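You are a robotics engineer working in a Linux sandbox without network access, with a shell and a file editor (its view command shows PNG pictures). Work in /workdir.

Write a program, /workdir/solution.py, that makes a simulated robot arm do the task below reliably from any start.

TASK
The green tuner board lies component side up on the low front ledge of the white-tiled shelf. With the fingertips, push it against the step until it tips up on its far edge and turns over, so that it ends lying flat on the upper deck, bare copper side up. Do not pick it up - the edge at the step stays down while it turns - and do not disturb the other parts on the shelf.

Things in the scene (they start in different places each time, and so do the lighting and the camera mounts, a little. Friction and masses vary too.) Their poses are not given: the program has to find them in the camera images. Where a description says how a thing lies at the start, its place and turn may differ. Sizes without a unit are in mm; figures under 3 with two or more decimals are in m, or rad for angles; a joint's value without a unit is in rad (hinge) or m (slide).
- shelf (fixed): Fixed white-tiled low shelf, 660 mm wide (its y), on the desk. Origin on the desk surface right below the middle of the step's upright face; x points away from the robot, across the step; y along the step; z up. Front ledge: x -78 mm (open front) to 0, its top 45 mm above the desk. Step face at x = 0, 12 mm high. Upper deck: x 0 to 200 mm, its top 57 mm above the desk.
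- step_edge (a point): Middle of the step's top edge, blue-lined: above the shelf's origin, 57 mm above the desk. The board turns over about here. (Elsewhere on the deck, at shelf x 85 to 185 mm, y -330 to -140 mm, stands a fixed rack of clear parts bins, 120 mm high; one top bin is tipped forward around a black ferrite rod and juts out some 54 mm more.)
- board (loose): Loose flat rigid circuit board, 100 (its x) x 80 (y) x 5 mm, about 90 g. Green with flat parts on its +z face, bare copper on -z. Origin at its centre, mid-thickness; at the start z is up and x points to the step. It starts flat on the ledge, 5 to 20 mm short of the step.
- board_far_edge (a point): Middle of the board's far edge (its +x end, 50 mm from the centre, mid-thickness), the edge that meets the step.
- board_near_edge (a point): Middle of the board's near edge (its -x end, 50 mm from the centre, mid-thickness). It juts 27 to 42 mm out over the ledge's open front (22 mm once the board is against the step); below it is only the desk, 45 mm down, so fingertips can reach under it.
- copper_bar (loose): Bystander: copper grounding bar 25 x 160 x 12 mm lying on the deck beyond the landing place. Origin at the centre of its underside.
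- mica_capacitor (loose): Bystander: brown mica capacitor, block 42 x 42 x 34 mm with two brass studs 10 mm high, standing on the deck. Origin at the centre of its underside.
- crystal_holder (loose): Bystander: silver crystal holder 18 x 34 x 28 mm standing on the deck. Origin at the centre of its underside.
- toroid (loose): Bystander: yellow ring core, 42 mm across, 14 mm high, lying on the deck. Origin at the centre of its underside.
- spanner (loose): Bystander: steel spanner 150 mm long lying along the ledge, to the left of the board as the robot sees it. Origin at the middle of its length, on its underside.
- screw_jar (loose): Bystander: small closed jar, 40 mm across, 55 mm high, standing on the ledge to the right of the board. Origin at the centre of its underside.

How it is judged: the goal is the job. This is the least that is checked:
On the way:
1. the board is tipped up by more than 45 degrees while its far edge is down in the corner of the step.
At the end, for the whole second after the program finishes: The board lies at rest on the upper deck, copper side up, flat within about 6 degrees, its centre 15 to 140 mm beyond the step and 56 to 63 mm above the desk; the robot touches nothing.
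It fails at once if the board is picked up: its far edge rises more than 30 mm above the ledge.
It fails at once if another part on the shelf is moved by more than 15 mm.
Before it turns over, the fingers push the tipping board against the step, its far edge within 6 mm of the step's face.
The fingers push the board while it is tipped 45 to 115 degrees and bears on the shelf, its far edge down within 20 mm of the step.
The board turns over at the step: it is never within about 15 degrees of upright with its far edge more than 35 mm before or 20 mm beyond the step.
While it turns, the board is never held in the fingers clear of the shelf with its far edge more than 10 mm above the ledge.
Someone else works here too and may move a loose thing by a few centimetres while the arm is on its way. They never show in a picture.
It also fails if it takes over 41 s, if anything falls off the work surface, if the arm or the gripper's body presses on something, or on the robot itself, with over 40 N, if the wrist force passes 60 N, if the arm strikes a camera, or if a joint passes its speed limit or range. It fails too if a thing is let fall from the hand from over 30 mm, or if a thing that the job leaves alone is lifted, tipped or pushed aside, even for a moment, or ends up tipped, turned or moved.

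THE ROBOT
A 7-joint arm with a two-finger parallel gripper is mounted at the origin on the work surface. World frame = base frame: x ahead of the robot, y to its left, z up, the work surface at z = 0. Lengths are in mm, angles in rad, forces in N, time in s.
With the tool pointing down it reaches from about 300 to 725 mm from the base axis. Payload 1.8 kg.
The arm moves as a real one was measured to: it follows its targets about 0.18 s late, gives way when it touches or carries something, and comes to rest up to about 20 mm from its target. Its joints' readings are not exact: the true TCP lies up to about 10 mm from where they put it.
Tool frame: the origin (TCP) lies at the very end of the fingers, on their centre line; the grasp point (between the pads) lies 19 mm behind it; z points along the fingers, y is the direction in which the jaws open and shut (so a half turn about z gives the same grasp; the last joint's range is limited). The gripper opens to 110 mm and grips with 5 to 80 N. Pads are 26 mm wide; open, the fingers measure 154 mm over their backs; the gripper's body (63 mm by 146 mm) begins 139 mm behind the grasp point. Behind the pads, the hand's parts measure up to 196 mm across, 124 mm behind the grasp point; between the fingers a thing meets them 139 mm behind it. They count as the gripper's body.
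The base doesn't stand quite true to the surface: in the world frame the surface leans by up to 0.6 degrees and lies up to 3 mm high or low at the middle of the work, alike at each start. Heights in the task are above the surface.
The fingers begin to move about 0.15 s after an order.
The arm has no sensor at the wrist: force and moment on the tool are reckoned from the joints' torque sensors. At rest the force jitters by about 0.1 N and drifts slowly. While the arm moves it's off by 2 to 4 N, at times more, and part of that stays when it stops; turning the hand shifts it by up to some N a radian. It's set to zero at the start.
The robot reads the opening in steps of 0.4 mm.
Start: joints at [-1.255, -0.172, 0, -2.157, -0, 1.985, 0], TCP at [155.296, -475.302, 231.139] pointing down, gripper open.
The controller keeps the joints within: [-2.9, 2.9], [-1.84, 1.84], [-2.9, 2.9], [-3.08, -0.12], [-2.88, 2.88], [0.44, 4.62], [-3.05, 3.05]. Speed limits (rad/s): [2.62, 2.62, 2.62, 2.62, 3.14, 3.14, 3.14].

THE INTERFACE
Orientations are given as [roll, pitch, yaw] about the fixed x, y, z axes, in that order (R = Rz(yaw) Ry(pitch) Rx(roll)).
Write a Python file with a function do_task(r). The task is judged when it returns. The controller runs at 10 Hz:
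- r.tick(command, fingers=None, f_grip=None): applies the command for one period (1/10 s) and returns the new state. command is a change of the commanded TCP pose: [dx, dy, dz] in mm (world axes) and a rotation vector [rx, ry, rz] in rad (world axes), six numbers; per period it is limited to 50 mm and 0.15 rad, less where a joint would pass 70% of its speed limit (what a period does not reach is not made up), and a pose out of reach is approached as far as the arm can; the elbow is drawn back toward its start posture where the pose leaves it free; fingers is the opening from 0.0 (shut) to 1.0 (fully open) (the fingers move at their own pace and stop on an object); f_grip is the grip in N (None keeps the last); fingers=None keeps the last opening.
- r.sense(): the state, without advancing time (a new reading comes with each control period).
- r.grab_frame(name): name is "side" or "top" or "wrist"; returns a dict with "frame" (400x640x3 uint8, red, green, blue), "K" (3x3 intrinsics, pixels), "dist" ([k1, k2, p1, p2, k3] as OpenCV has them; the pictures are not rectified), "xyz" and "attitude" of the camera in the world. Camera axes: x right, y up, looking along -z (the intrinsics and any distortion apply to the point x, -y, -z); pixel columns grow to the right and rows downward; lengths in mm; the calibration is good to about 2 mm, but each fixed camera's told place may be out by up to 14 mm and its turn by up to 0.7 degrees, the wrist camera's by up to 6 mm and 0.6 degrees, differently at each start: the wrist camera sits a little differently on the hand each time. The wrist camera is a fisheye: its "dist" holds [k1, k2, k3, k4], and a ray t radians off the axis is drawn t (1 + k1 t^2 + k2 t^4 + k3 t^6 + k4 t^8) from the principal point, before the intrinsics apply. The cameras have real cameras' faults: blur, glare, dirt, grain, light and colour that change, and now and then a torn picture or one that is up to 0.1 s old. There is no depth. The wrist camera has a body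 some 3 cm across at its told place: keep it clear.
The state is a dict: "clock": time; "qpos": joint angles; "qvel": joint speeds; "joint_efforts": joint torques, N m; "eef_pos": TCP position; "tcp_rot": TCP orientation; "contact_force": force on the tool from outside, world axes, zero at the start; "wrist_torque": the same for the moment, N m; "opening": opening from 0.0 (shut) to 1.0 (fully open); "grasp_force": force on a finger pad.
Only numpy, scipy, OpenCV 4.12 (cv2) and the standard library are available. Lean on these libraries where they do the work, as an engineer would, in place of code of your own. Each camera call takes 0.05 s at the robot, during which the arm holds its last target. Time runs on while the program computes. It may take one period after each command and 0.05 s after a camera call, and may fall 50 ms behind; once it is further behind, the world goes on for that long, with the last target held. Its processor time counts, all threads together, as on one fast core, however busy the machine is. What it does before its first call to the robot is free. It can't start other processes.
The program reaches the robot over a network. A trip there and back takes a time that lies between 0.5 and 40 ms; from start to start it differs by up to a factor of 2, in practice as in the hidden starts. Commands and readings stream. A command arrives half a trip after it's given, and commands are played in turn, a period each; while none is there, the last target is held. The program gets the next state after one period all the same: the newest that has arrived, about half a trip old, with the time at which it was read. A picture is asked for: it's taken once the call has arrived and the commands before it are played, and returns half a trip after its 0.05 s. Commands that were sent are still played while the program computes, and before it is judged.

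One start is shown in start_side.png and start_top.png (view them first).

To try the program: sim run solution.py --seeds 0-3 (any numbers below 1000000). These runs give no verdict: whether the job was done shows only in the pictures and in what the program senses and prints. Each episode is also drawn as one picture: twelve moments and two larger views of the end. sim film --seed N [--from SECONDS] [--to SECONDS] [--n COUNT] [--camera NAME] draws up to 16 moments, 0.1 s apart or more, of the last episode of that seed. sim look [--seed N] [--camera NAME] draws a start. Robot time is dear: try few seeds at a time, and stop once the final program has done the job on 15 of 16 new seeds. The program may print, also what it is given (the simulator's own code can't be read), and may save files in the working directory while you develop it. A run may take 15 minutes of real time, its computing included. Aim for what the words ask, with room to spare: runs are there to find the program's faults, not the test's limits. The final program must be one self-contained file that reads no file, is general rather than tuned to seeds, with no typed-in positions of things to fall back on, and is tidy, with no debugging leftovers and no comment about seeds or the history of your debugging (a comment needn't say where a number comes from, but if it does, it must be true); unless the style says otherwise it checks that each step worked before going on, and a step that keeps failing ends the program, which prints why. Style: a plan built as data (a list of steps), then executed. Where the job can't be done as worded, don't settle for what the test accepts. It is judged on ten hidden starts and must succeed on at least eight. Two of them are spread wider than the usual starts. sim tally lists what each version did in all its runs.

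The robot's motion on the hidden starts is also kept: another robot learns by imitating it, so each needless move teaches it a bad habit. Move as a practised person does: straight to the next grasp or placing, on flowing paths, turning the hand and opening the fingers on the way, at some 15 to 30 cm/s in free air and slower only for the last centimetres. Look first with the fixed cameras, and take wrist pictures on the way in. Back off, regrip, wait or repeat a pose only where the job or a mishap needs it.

View /workdir/start_side.png

View /workdir/start_top.png

```bash
cd /workdir; ls -la; sim --help; sim run --help; sim look --help; sim film --help; nproc; python3 -V
```

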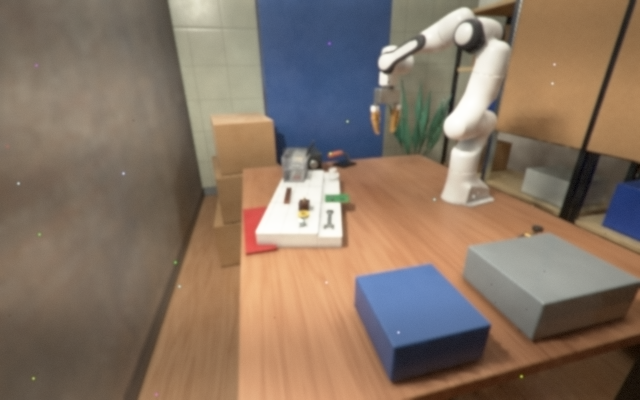

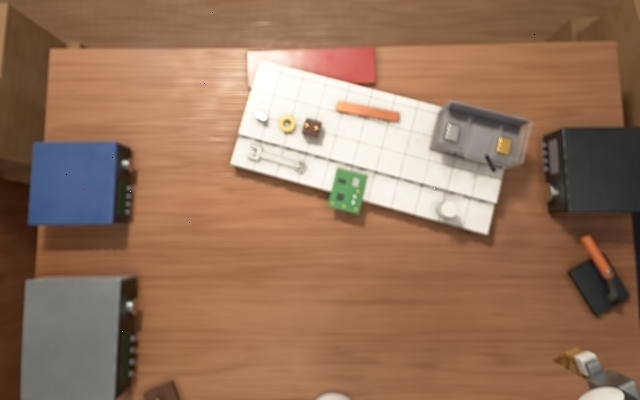

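```text
total 524
drwxr-xr-x  3 agent agent   4096 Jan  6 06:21 .
drwxr-xr-x 23 root  root    4096 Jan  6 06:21 ..
drwxr-xr-x  2 agent agent   4096 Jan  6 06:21 pics
-rw-r--r--  1 agent agent 292654 Jan  1  1970 start_side.png
-rw-r--r--  1 agent agent 227803 Jan  1  1970 start_top.png
usage: sim [-h] {run,look,film,tally} ...

positional arguments:
  {run,look,film,tally}

options:
  -h, --help            show this help message and exit
usage: sim run [-h] [--seeds SEEDS] [--film] program

positional arguments:
  program

options:
  -h, --help     show this help message and exit
  --seeds SEEDS
  --film
usage: sim look [-h] [--seed SEED] [--camera CAMERA]

options:
  -h, --help       show this help message and exit
  --seed SEED
  --camera CAMERA
usage: sim film [-h] [--seed SEED] [--from START] [--to STOP] [--n N]
                [--camera CAMERA]

options:
  -h, --help       show this help message and exit
  --seed SEED
  --from START
  --to STOP
  --n N
  --camera CAMERA
4
Python 3.13.15
```

```bash
cd /workdir; mkdir -p d; cat > probe.py <<'E'
import numpy as np, cv2, pickle, time
def do_task(r):
    s=r.sense(); print(s)
    out={}
    for n in ("top","side","wrist"):
        f=r.grab_frame(n); out[n]=f
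        print(n,{k:v for k,v in f.items() if k!='frame'})
    out['s']=s
    pickle.dump(out,open('/workdir/d/start_%d.pkl'%int(time.time()*1000),'wb'))
E
sim run probe.py --seeds 0-1; ls d pics; sim look --seed 2; sim look --seed 2 --camera wrist; python3 -c "import matplotlib, PIL"; pip list 2>/dev/null
```

```text
seed 0: ran (1.55 s)
  peaks (forces smoothed over 0.04 s; joint_speed as a share of its limit): {'wrist_N': 0.08, 'joint_speed': 0.0}
  printed:
    {'clock': 0.0, 'qpos': array([-1.25500127e+00, -1.68014213e-01,  2.30093309e-06, -2.15609185e+00,
            2.90798386e-07,  1.98542163e+00,  2.23889340e-06]), 'qvel': array([-0.001701  , -0.00103052, -0.00139348, -0.00042942,  0.00062484,
            0.00224162,  0.0009097 ]), 'joint_efforts': array([ -0.11636118, -27.5293097 ,  -0.28079438,  25.30573302,
             0.73652448,   2.66723926,  -0.04701787]), 'eef_pos': array([ 155.30457899, -475.32746985,  229.60870863]), 'tcp_rot': array([ 3.14159253e+00,  2.65600702e-03, -1.25500135e+00]), 'contact_force': array([0., 0., 0.]), 'wrist_torque': array([-0.00350954, -0.0022701 , -0.00527891]), 'grasp_force': 0.0, 'opening': 1.0002533936651583}
    top {'K': array([[492.4,   0. , 318.6],
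           [  0. , 492.4, 160.5],
           [  0. ,   0. ,   1. ]]), 'dist': array([ 0.16, -0.22,  0.  ,  0.  ,  0.  ]), 'xyz': array([ 457.27191117,   15.7437954 , 1293.99689176]), 'attitude': array([ 1.34368746e-01, -7.24428348e-04, -1.58381610e+00])}
    side {'K': array([[293.11111111,   0.        , 323.36666667],
           [  0.        , 293.11111111, 195.92222222],
           [  0.        ,   0.        ,   1.        ]]), 'dist': array([0., 0., 0., 0., 0.]), 'xyz': array([ 862.9219306 , 1039.43390045,  505.82167657]), 'attitude': array([ 1.16686092, -0.02111462,  2.92089491])}
    wrist {'K': array([[419.3,   0. , 319.5],
           [  0. , 419. , 199.5],
           [  0. ,   0. ,   1. ]]), 'dist': array([-0.012,  0.   ,  0.   ,  0.   ]), 'xyz': array([ 191.64179457, -542.67250056,  450.46908858]), 'attitude': array([-2.29530707e-01,  1.17025639e-03, -2.82541697e+00])}
seed 1: ran (1.57 s)
  peaks (forces smoothed over 0.04 s; joint_speed as a share of its limit): {'wrist_N': 0.08, 'joint_speed': 0.0}
  printed:
    {'clock': 0.0, 'qpos': array([-1.25499983e+00, -1.68012899e-01,  3.01766763e-07, -2.15609328e+00,
            6.95749218e-07,  1.98542543e+00, -5.94556917e-07]), 'qvel': array([-0.00145986, -0.00041811,  0.00175268,  0.00099716,  0.00083184,
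            0.00098991,  0.00138214]), 'joint_efforts': array([ -0.11475899, -27.51738793,  -0.27506314,  25.31992456,
             0.74714425,   2.67181805,  -0.04720453]), 'eef_pos': array([ 155.30464367, -475.32805251,  229.60770897]), 'tcp_rot': array([-3.14159207e+00,  2.65495595e-03, -1.25499922e+00]), 'contact_force': array([0., 0., 0.]), 'wrist_torque': array([ 0.00520928, -0.01191858,  0.00352623]), 'grasp_force': 0.0, 'opening': 1.0002533936651583}
    top {'K': array([[492.4,   0. , 318.6],
           [  0. , 492.4, 160.5],
           [  0. ,   0. ,   1. ]]), 'dist': array([ 0.16, -0.22,  0.  ,  0.  ,  0.  ]), 'xyz': array([ 429.81249052,   29.33341422, 1308.59614015]), 'attitude': array([ 0.14319962,  0.00943514, -1.59048941])}
    side {'K': array([[293.11111111,   0.        , 323.36666667],
           [  0.        , 293.11111111, 195.92222222],
           [  0.        ,   0.        ,   1.        ]]), 'dist': array([0., 0., 0., 0., 0.]), 'xyz': array([ 862.64968865, 1052.9282617 ,  521.20303494]), 'attitude': array([1.16093197, 0.0222951 , 2.89654378])}
    wrist {'K': array([[419.3,   0. , 319.5],
           [  0. , 419. , 199.5],
           [  0. ,   0. ,   1. ]]), 'dist': array([-0.012,  0.   ,  0.   ,  0.   ]), 'xyz': array([ 191.6431493 , -542.67208817,  450.47399729]), 'attitude': array([-2.29530853e-01,  1.17023061e-03, -2.82541713e+00])}
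2 run
d:
start_1799216506358.pkl
start_1799216507446.pkl

pics:
picture: /workdir/pics/look_1.png
picture: /workdir/pics/look_2.png
Traceback (most recent call last):
  File "<string>", line 1, in <module>
    import matplotlib, PIL
ModuleNotFoundError: No module named 'matplotlib'
```

```bash
cd /workdir; cat > v.py <<'E'
import pickle,glob,cv2,numpy as np
ims=[]
for p in sorted(glob.glob('d/start_*.pkl')):
    o=pickle.load(open(p,'rb'))
    ims.append(cv2.resize(o['top']['frame'][0:280,180:580,::-1],None,fx=3,fy=3,interpolation=cv2.INTER_CUBIC))
cv2.imwrite('d/v.png',np.vstack(ims))
E
python3 v.py; ls pics
```

View /workdir/d/v.png

View /workdir/pics/look_1.png

View /workdir/pics/look_2.png

```text
look_1.png
look_2.png
```

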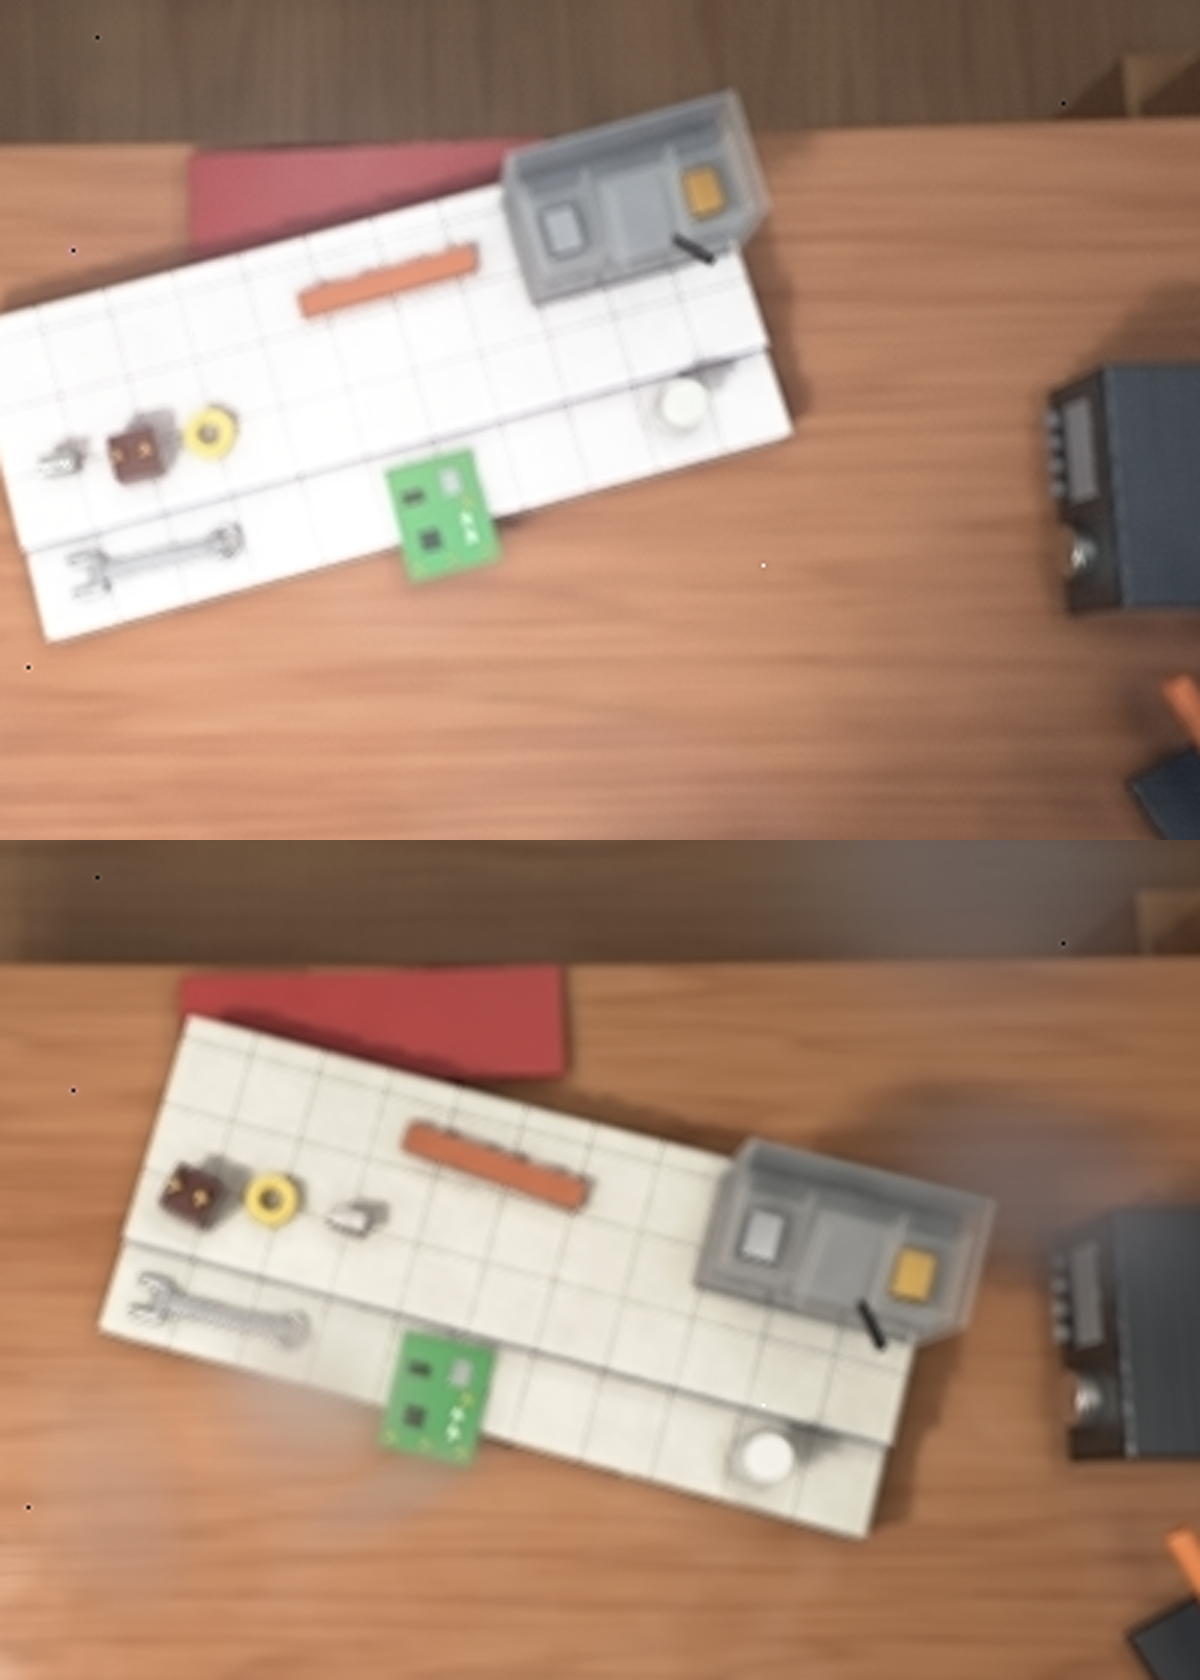

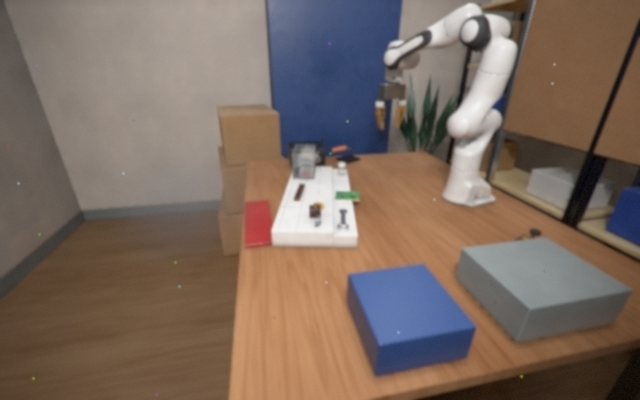

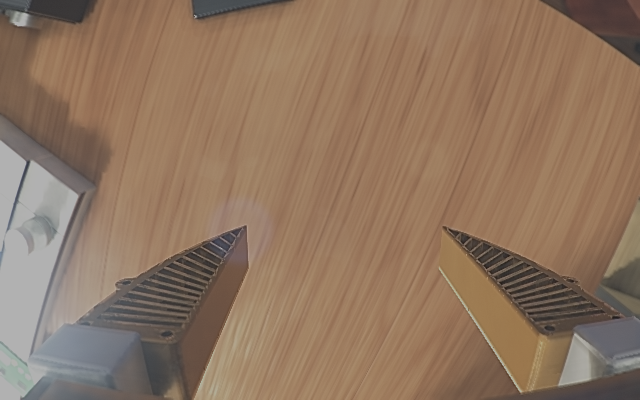

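```bash
cd /workdir; cat > kin.py <<'E'
import numpy as np, pickle, glob, cv2
from scipy.spatial.transform import Rotation as Ro
a=[0,0,0,82.5,-82.5,0,88]; d=[333,0,316,0,384,0,0]; al=np.array([0,-1,1,1,-1,1,1])*np.pi/2
def fk(q,L=0,all=False):
    T=np.eye(4);Ts=[]
    for i in range(7):
        ca,sa,c,s=np.cos(al[i]),np.sin(al[i]),np.cos(q[i]),np.sin(q[i])
        T=T@np.array([[c,-s,0,a[i]],[s*ca,c*ca,-sa,-sa*d[i]],[s*sa,c*sa,ca,ca*d[i]],[0,0,0,1]]);Ts.append(T)
    T=T.copy();T[:3,3]+=T[:3,2]*(107+L)
    return Ts if all else T
q0=np.array([-1.255,-0.172,0,-2.157,0,1.985,0])
L=fk(q0)[2,3]-231.139
def ik(p,R,q):
    q=q.copy()
    for _ in range(200):
        T=fk(q,L);Ts=fk(q,all=True)
        J=np.array([np.r_[np.cross(t[:3,2],T[:3,3]-t[:3,3])/1000,t[:3,2]] for t in Ts]).T
        e=np.r_[(p-T[:3,3])/1000,Ro.from_matrix(R@T[:3,:3].T).as_rotvec()]
        Jp=np.linalg.pinv(J); q+=0.3*(Jp@e)+0.1*(np.eye(7)-Jp@J)@(q0-q)
    return q
if __name__=='__main__':
    print(fk(q0).round(3),L,Ro.from_matrix(fk(q0)[:3,:3]).as_euler('xyz'))
    for p in sorted(glob.glob('d/start_*.pkl')):
        f=pickle.load(open(p,'rb'))['top']
        hsv=cv2.cvtColor(f['frame'],cv2.COLOR_RGB2HSV); m=cv2.inRange(hsv,(45,80,60),(85,255,255))
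        n,l,st,c=cv2.connectedComponentsWithStats(m);c=c[1+st[1:,4].argmax()]
        u=cv2.undistortPoints(c.reshape(1,1,2),f['K'],f['dist']).ravel()
        v=Ro.from_euler('xyz',f['attitude']).apply([u[0],-u[1],-1]);print(f['xyz']+v*(50-f['xyz'][2])/v[2])
    for al_ in (40,45,50,55,60):
      for x,y,yaw in ((400,0,0),(450,0,0),(450,50,-.3),(450,-50,.3),(520,0,0),(600,0,0)):
        R=Ro.from_euler('xyz',[np.pi,-np.radians(90-al_),yaw]).as_matrix()
        q=ik(np.array([x,y,30]),R,np.array([0,0,0,-2.6,0,3.2,0.]));print(al_,x,y,yaw,q.round(2),fk(q,all=True)[4][:3,3].round())
E
python3 kin.py
python3 -c "
import cv2
i=cv2.imread('pics/look_2.png');cv2.imwrite('d/v.png',cv2.resize(i[200:400,0:640],None,fx=2.5,fy=2.5,interpolation=cv2.INTER_CUBIC))"
```

View /workdir/d/v.png

```text
[[ 3.11000e-01 -9.51000e-01 -0.00000e+00  1.55265e+02]
 [-9.51000e-01 -3.11000e-01 -0.00000e+00 -4.75207e+02]
 [ 0.00000e+00  0.00000e+00 -1.00000e+00  4.72436e+02]
 [ 0.00000e+00  0.00000e+00  0.00000e+00  1.00000e+00]] 241.29688713968767 [ 3.14159265  0.         -1.255     ]
[569.27970799  19.17167828  50.        ]
[562.04730621  -8.09863788  50.        ]
40 400 0 0 [-0.44  0.7   0.38 -3.18  0.05  4.71 -0.28] [ 79.  24. 189.]
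40 450 0 0 [-0.44  0.57  0.41 -3.09  0.08  4.5  -0.24] [128.  21. 188.]
40 450 50 -0.3 [-1.27 -0.82  2.06 -3.1   0.23  3.81  1.16] [150.  58. 227.]
40 450 -50 0.3 [ 1.2  -0.92 -1.97 -3.1  -0.05  3.8  -1.33] [157. -51. 238.]
40 520 0 0 [-0.42  0.51  0.42 -2.93  0.1   4.28 -0.23] [198.  20. 188.]
40 600 0 0 [-0.37  0.52  0.39 -2.72  0.13  4.09 -0.24] [278.  21. 188.]
45 400 0 0 [-0.47  0.45  0.45 -3.23  0.1   4.43 -0.2 ] [ 93.  18. 215.]
45 450 0 0 [-0.47  0.37  0.48 -3.12  0.11  4.25 -0.19] [143.  16. 215.]
45 450 50 -0.3 [-1.27 -0.67  1.92 -3.09  0.15  3.73  1.02] [162.  61. 244.]
45 450 -50 0.3 [-1.18  0.34  0.47 -3.01 -0.78  3.92 -0.34] [ 150. -112.  218.]
45 520 0 0 [-0.44  0.37  0.46 -2.94  0.14  4.07 -0.2 ] [213.  17. 215.]
45 600 0 0 [-0.36  0.42  0.4  -2.72  0.17  3.9  -0.23] [293.  20. 216.]
50 400 0 0 [-0.55  0.18  0.56 -3.25  0.1   4.11 -0.11] [109.  10. 241.]
50 450 0 0 [-0.53  0.19  0.55 -3.12  0.11  3.99 -0.13] [159.  11. 241.]
50 450 50 -0.3 [ 0.03  0.26  0.62 -2.94  1.01  3.97 -0.11] [175. 145. 241.]
50 450 -50 0.3 [-1.13  0.22  0.47 -2.99 -0.86  3.79 -0.14] [ 169. -124.  241.]
50 520 0 0 [-0.47  0.24  0.5  -2.93  0.16  3.85 -0.18] [230.  15. 241.]
50 600 0 0 [-0.34  0.33  0.39 -2.69  0.21  3.71 -0.24] [311.  21. 242.]
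55 400 0 0 [-0.64 -0.06  0.62 -3.25 -0.07  3.81  0.06] [128.  -5. 265.]
55 450 0 0 [-0.62  0.02  0.62 -3.1   0.03  3.73 -0.03] [178.   2. 265.]
55 450 50 -0.3 [ 2.78 -3.21 -3.9  -4.18  5.87  7.87 -5.7 ] [187.  81. 273.]
55 450 -50 0.3 [-3.92 -3.19  2.77 -4.18 -5.92  7.85  5.67] [188. -78. 274.]
55 520 0 0 [-0.49  0.14  0.53 -2.9   0.17  3.64 -0.16] [249.  14. 265.]
55 600 0 0 [-0.26  0.26  0.32 -2.65  0.26  3.52 -0.25] [330.  21. 266.]
60 400 0 0 [-0.54 -0.21  0.43 -3.2  -0.33  3.56  0.25] [152. -22. 289.]
60 450 0 0 [-0.62 -0.09  0.57 -3.06 -0.19  3.51  0.15] [201. -14. 288.]
60 450 50 -0.3 [-0.46 -0.13  0.52 -2.78 -1.72  3.02  2.06] [295.  17. 352.]
60 450 -50 0.3 [-0.79 -0.16  0.73 -2.8   1.73  2.87 -2.  ] [290. -16. 350.]
60 520 0 0 [-0.48  0.07  0.53 -2.85  0.19  3.44 -0.16] [271.  14. 288.]
60 600 0 0 [-0.05  0.21  0.09 -2.6   0.17  3.34 -0.15] [350.  13. 288.]
```

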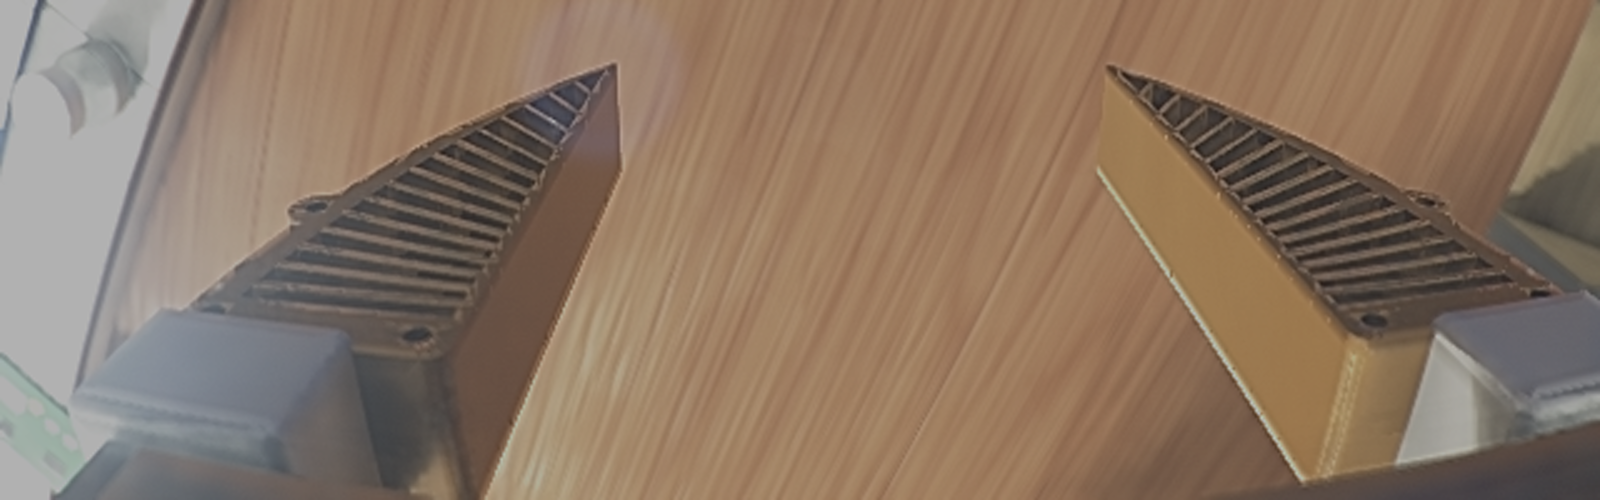

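```bash
cd /workdir; mkdir -p looks; for s in $(seq 2 31); do p=$(sim look --seed $s --camera top | awk '{print $2}'); mv $p looks/top_$s.png; done
python3 - <<'E'
import cv2,numpy as np
ims=[]
for s in range(2,32):
    i=cv2.imread(f'looks/top_{s}.png'); ims.append(i[10:270,170:570])
    m=cv2.inRange(cv2.cvtColor(i,cv2.COLOR_BGR2HSV),(45,60,60),(85,255,255))
    c=max(cv2.findContours(m,0,1)[0],key=cv2.contourArea);print(s,np.round(np.hstack(cv2.minAreaRect(c)),1))
cv2.imwrite('d/v.png',np.vstack([np.hstack(ims[k:k+5]) for k in range(0,30,5)]))
E
```

View /workdir/d/v.png

```text
2 [331.8 198.6  31.6  37.9  18.4]
3 [339.5 184.   38.   31.   90. ]
4 [303.5 184.1  30.   38.6  18.4]
5 [271.1 205.7  32.8  38.9  10.6]
6 [290.8 191.5  30.4  38.4   5.2]
7 [321.4 203.4  33.7  40.3   8.1]
8 [287.4 207.8  40.1  32.1  85.6]
9 [363.4 222.2  38.   31.7  74.7]
10 [366.7 180.7  30.1  37.2  10. ]
Traceback (most recent call last):
  File "<stdin>", line 6, in <module>
ValueError: max() iterable argument is empty
```

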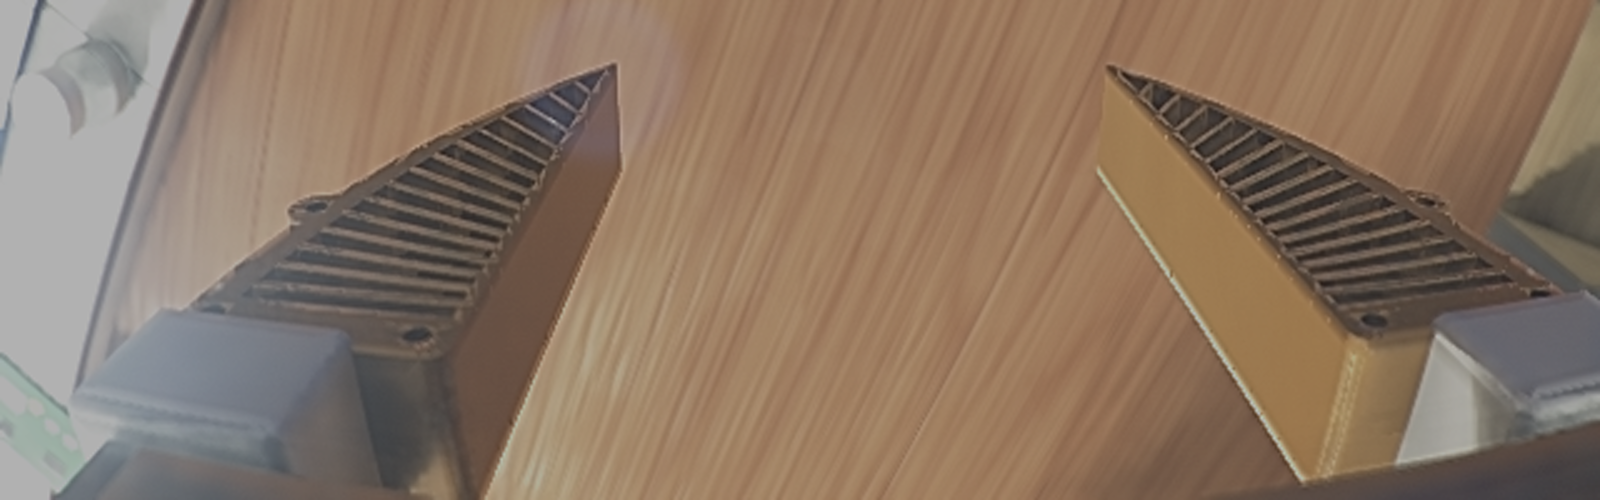

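```bash
cd /workdir; python3 - <<'E'
import cv2,numpy as np
ims=[]
for s in range(2,32):
    i=cv2.imread(f'looks/top_{s}.png'); ims.append(i[10:270,150:550])
cv2.imwrite('d/v.png',np.vstack([np.hstack(ims[k:k+5]) for k in range(0,30,5)]))
E
```

View /workdir/d/v.png

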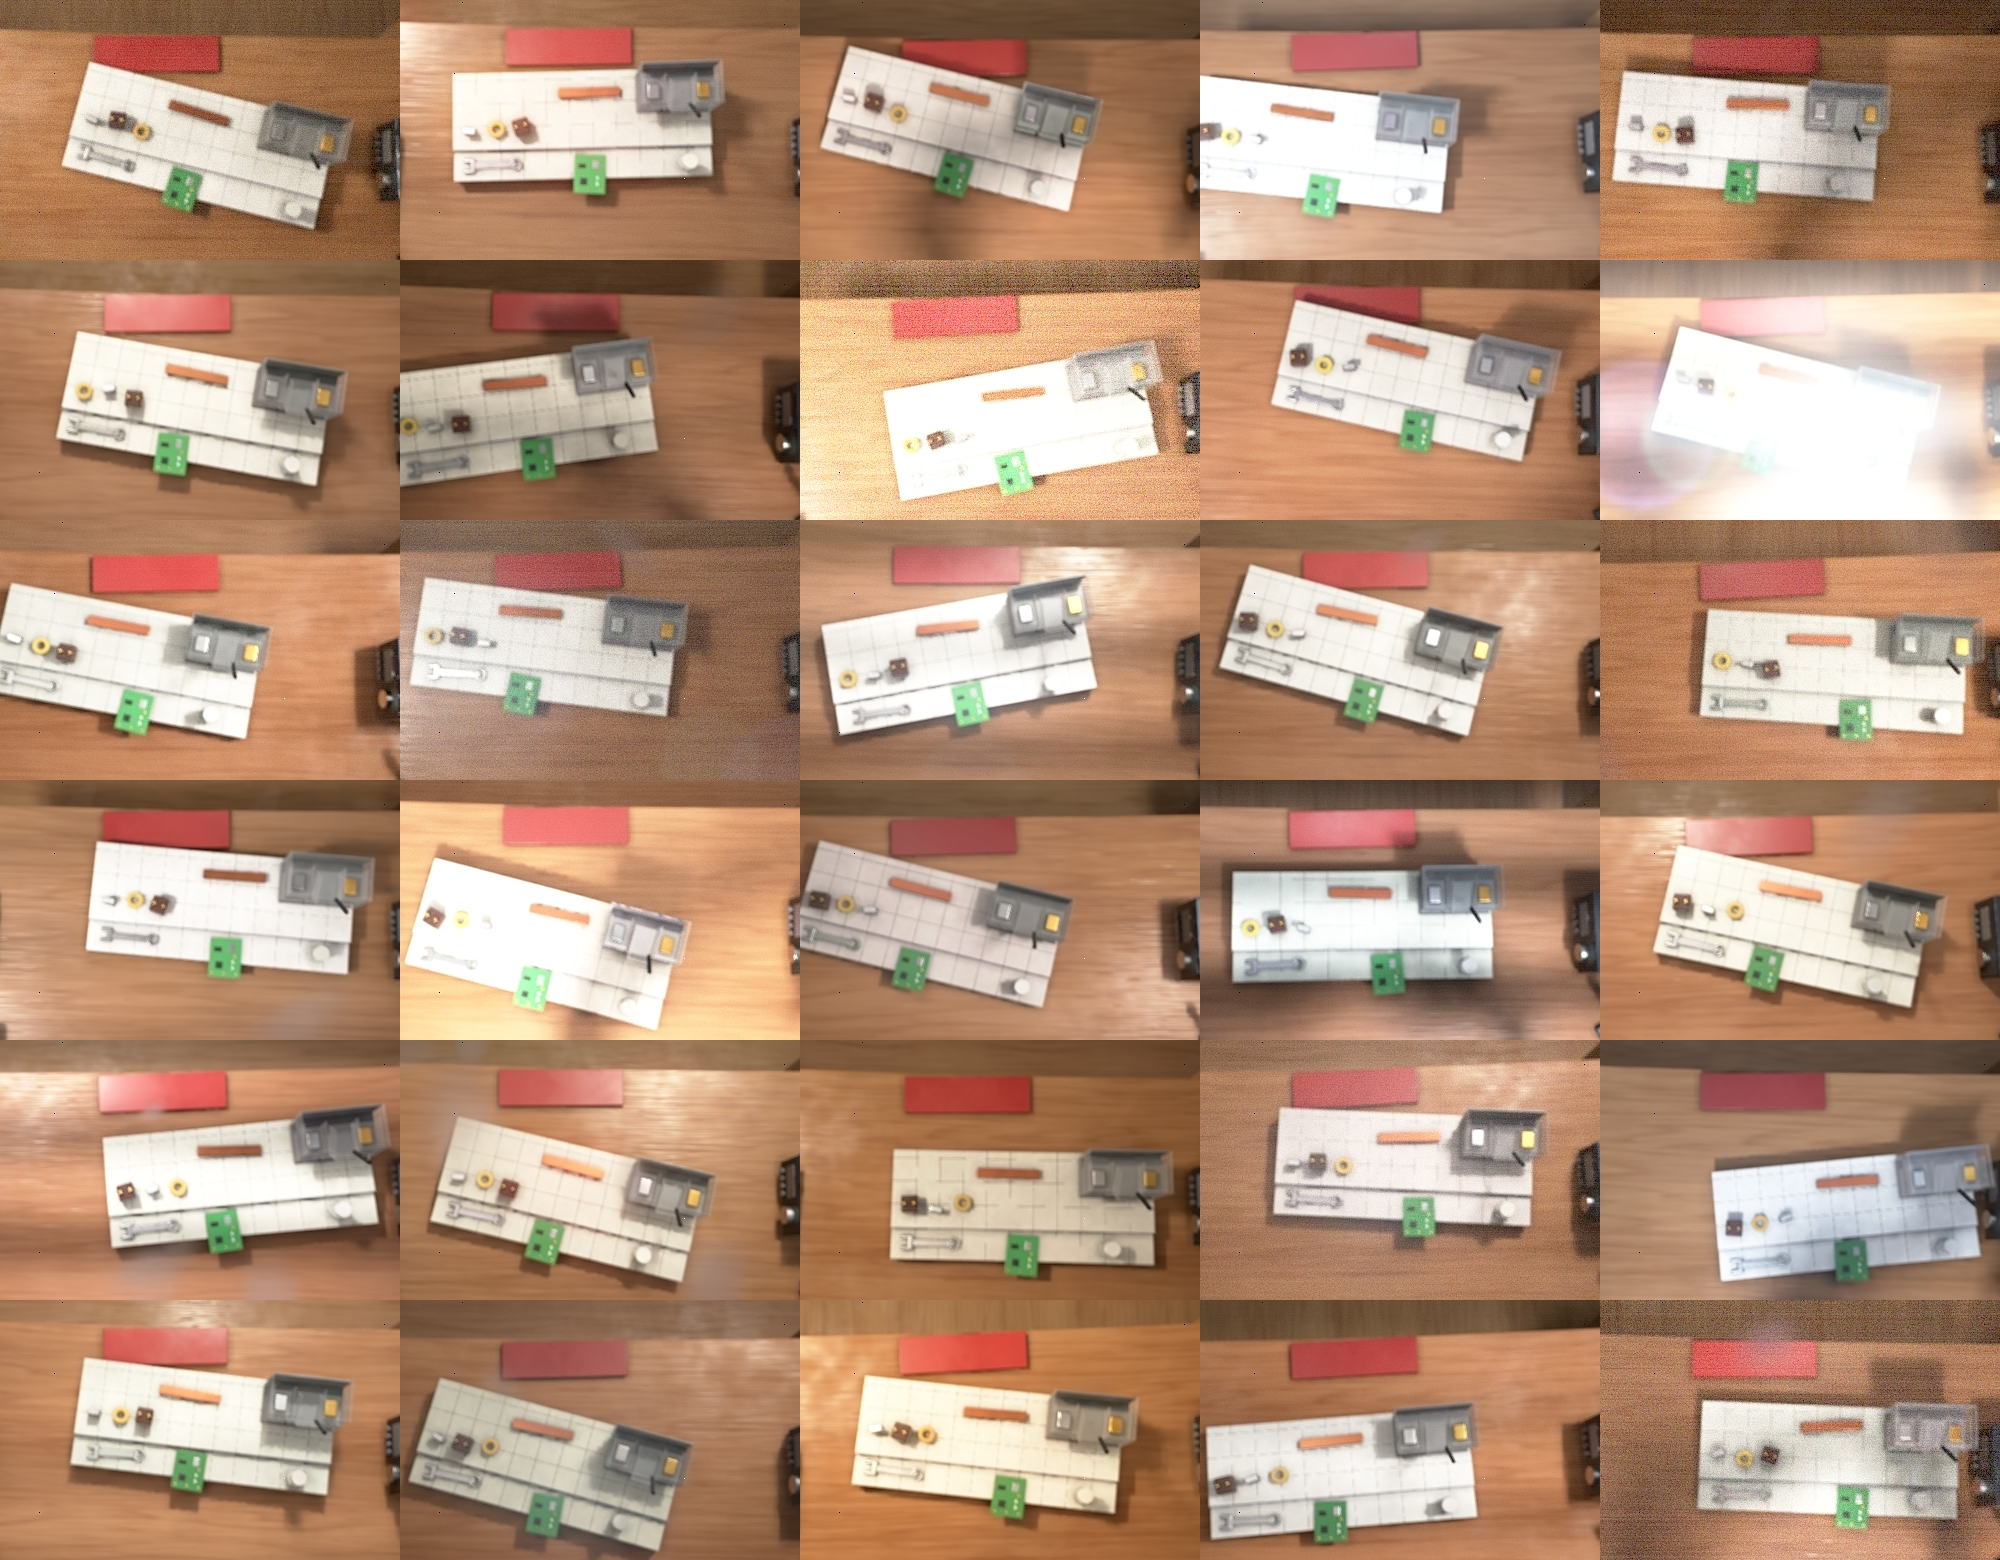

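```bash
cd /workdir; for s in 9 11 18 26; do sim run probe.py --seeds $s | head -1; done; python3 - <<'E'
import pickle,glob,cv2,numpy as np
from scipy.spatial.transform import Rotation as Ro
ims=[]
for p in sorted(glob.glob('d/start_*.pkl')):
    o=pickle.load(open(p,'rb'));f=o['top']
    im=cv2.GaussianBlur(f['frame'].astype(np.float32),(0,0),5); g=im[...,1]-np.maximum(im[...,0],im[...,2]*0)
    c=np.array(cv2.minMaxLoc(g)[3],float)
    u=cv2.undistortPoints(c.reshape(1,1,2),f['K'],f['dist']).ravel()
    v=Ro.from_euler('xyz',f['attitude']).apply([u[0],-u[1],-1]);print(c,f['xyz']+v*(50-f['xyz'][2])/v[2],f['xyz'],f['attitude'])
    ims.append(np.hstack([o[k]['frame'][...,::-1] for k in('top','side','wrist')]))
cv2.imwrite('d/v.png',np.vstack(ims[2:]))
E
```

View /workdir/d/v.png

```text
seed 9: ran (1.57 s)
seed 11: ran (1.55 s)
seed 18: ran (1.57 s)
seed 26: ran (1.57 s)
[328. 173.] [578.50290943  14.09721838  50.        ] [ 429.81249052   29.33341422 1308.59614015] [ 0.14319962  0.00943514 -1.59048941]
[326. 187.] [557.52949669  -5.1845519   50.        ] [ 457.27191117   15.7437954  1293.99689176] [ 1.34368746e-01 -7.24428348e-04 -1.58381610e+00]
[359. 222.] [474.64538069 -74.82311857  50.        ] [ 449.36197363   30.49015974 1317.31088714] [ 1.46272747e-01 -1.29209612e-03 -1.60093529e+00]
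[105. 166.] [596.50263725 582.00465245  50.        ] [ 436.50934611   18.41498949 1322.45132294] [ 0.13346766  0.01318201 -1.57502604]
[280. 217.] [454.55400718 134.71148119  50.        ] [ 456.83932148    8.66154504 1307.80675657] [ 0.11444375  0.02239963 -1.54730024]
[400. 231.] [ 418.4573581  -174.99829334   50.        ] [ 463.12120119   39.66543067 1317.22244051] [ 0.10421851 -0.00620649 -1.56005403]
```

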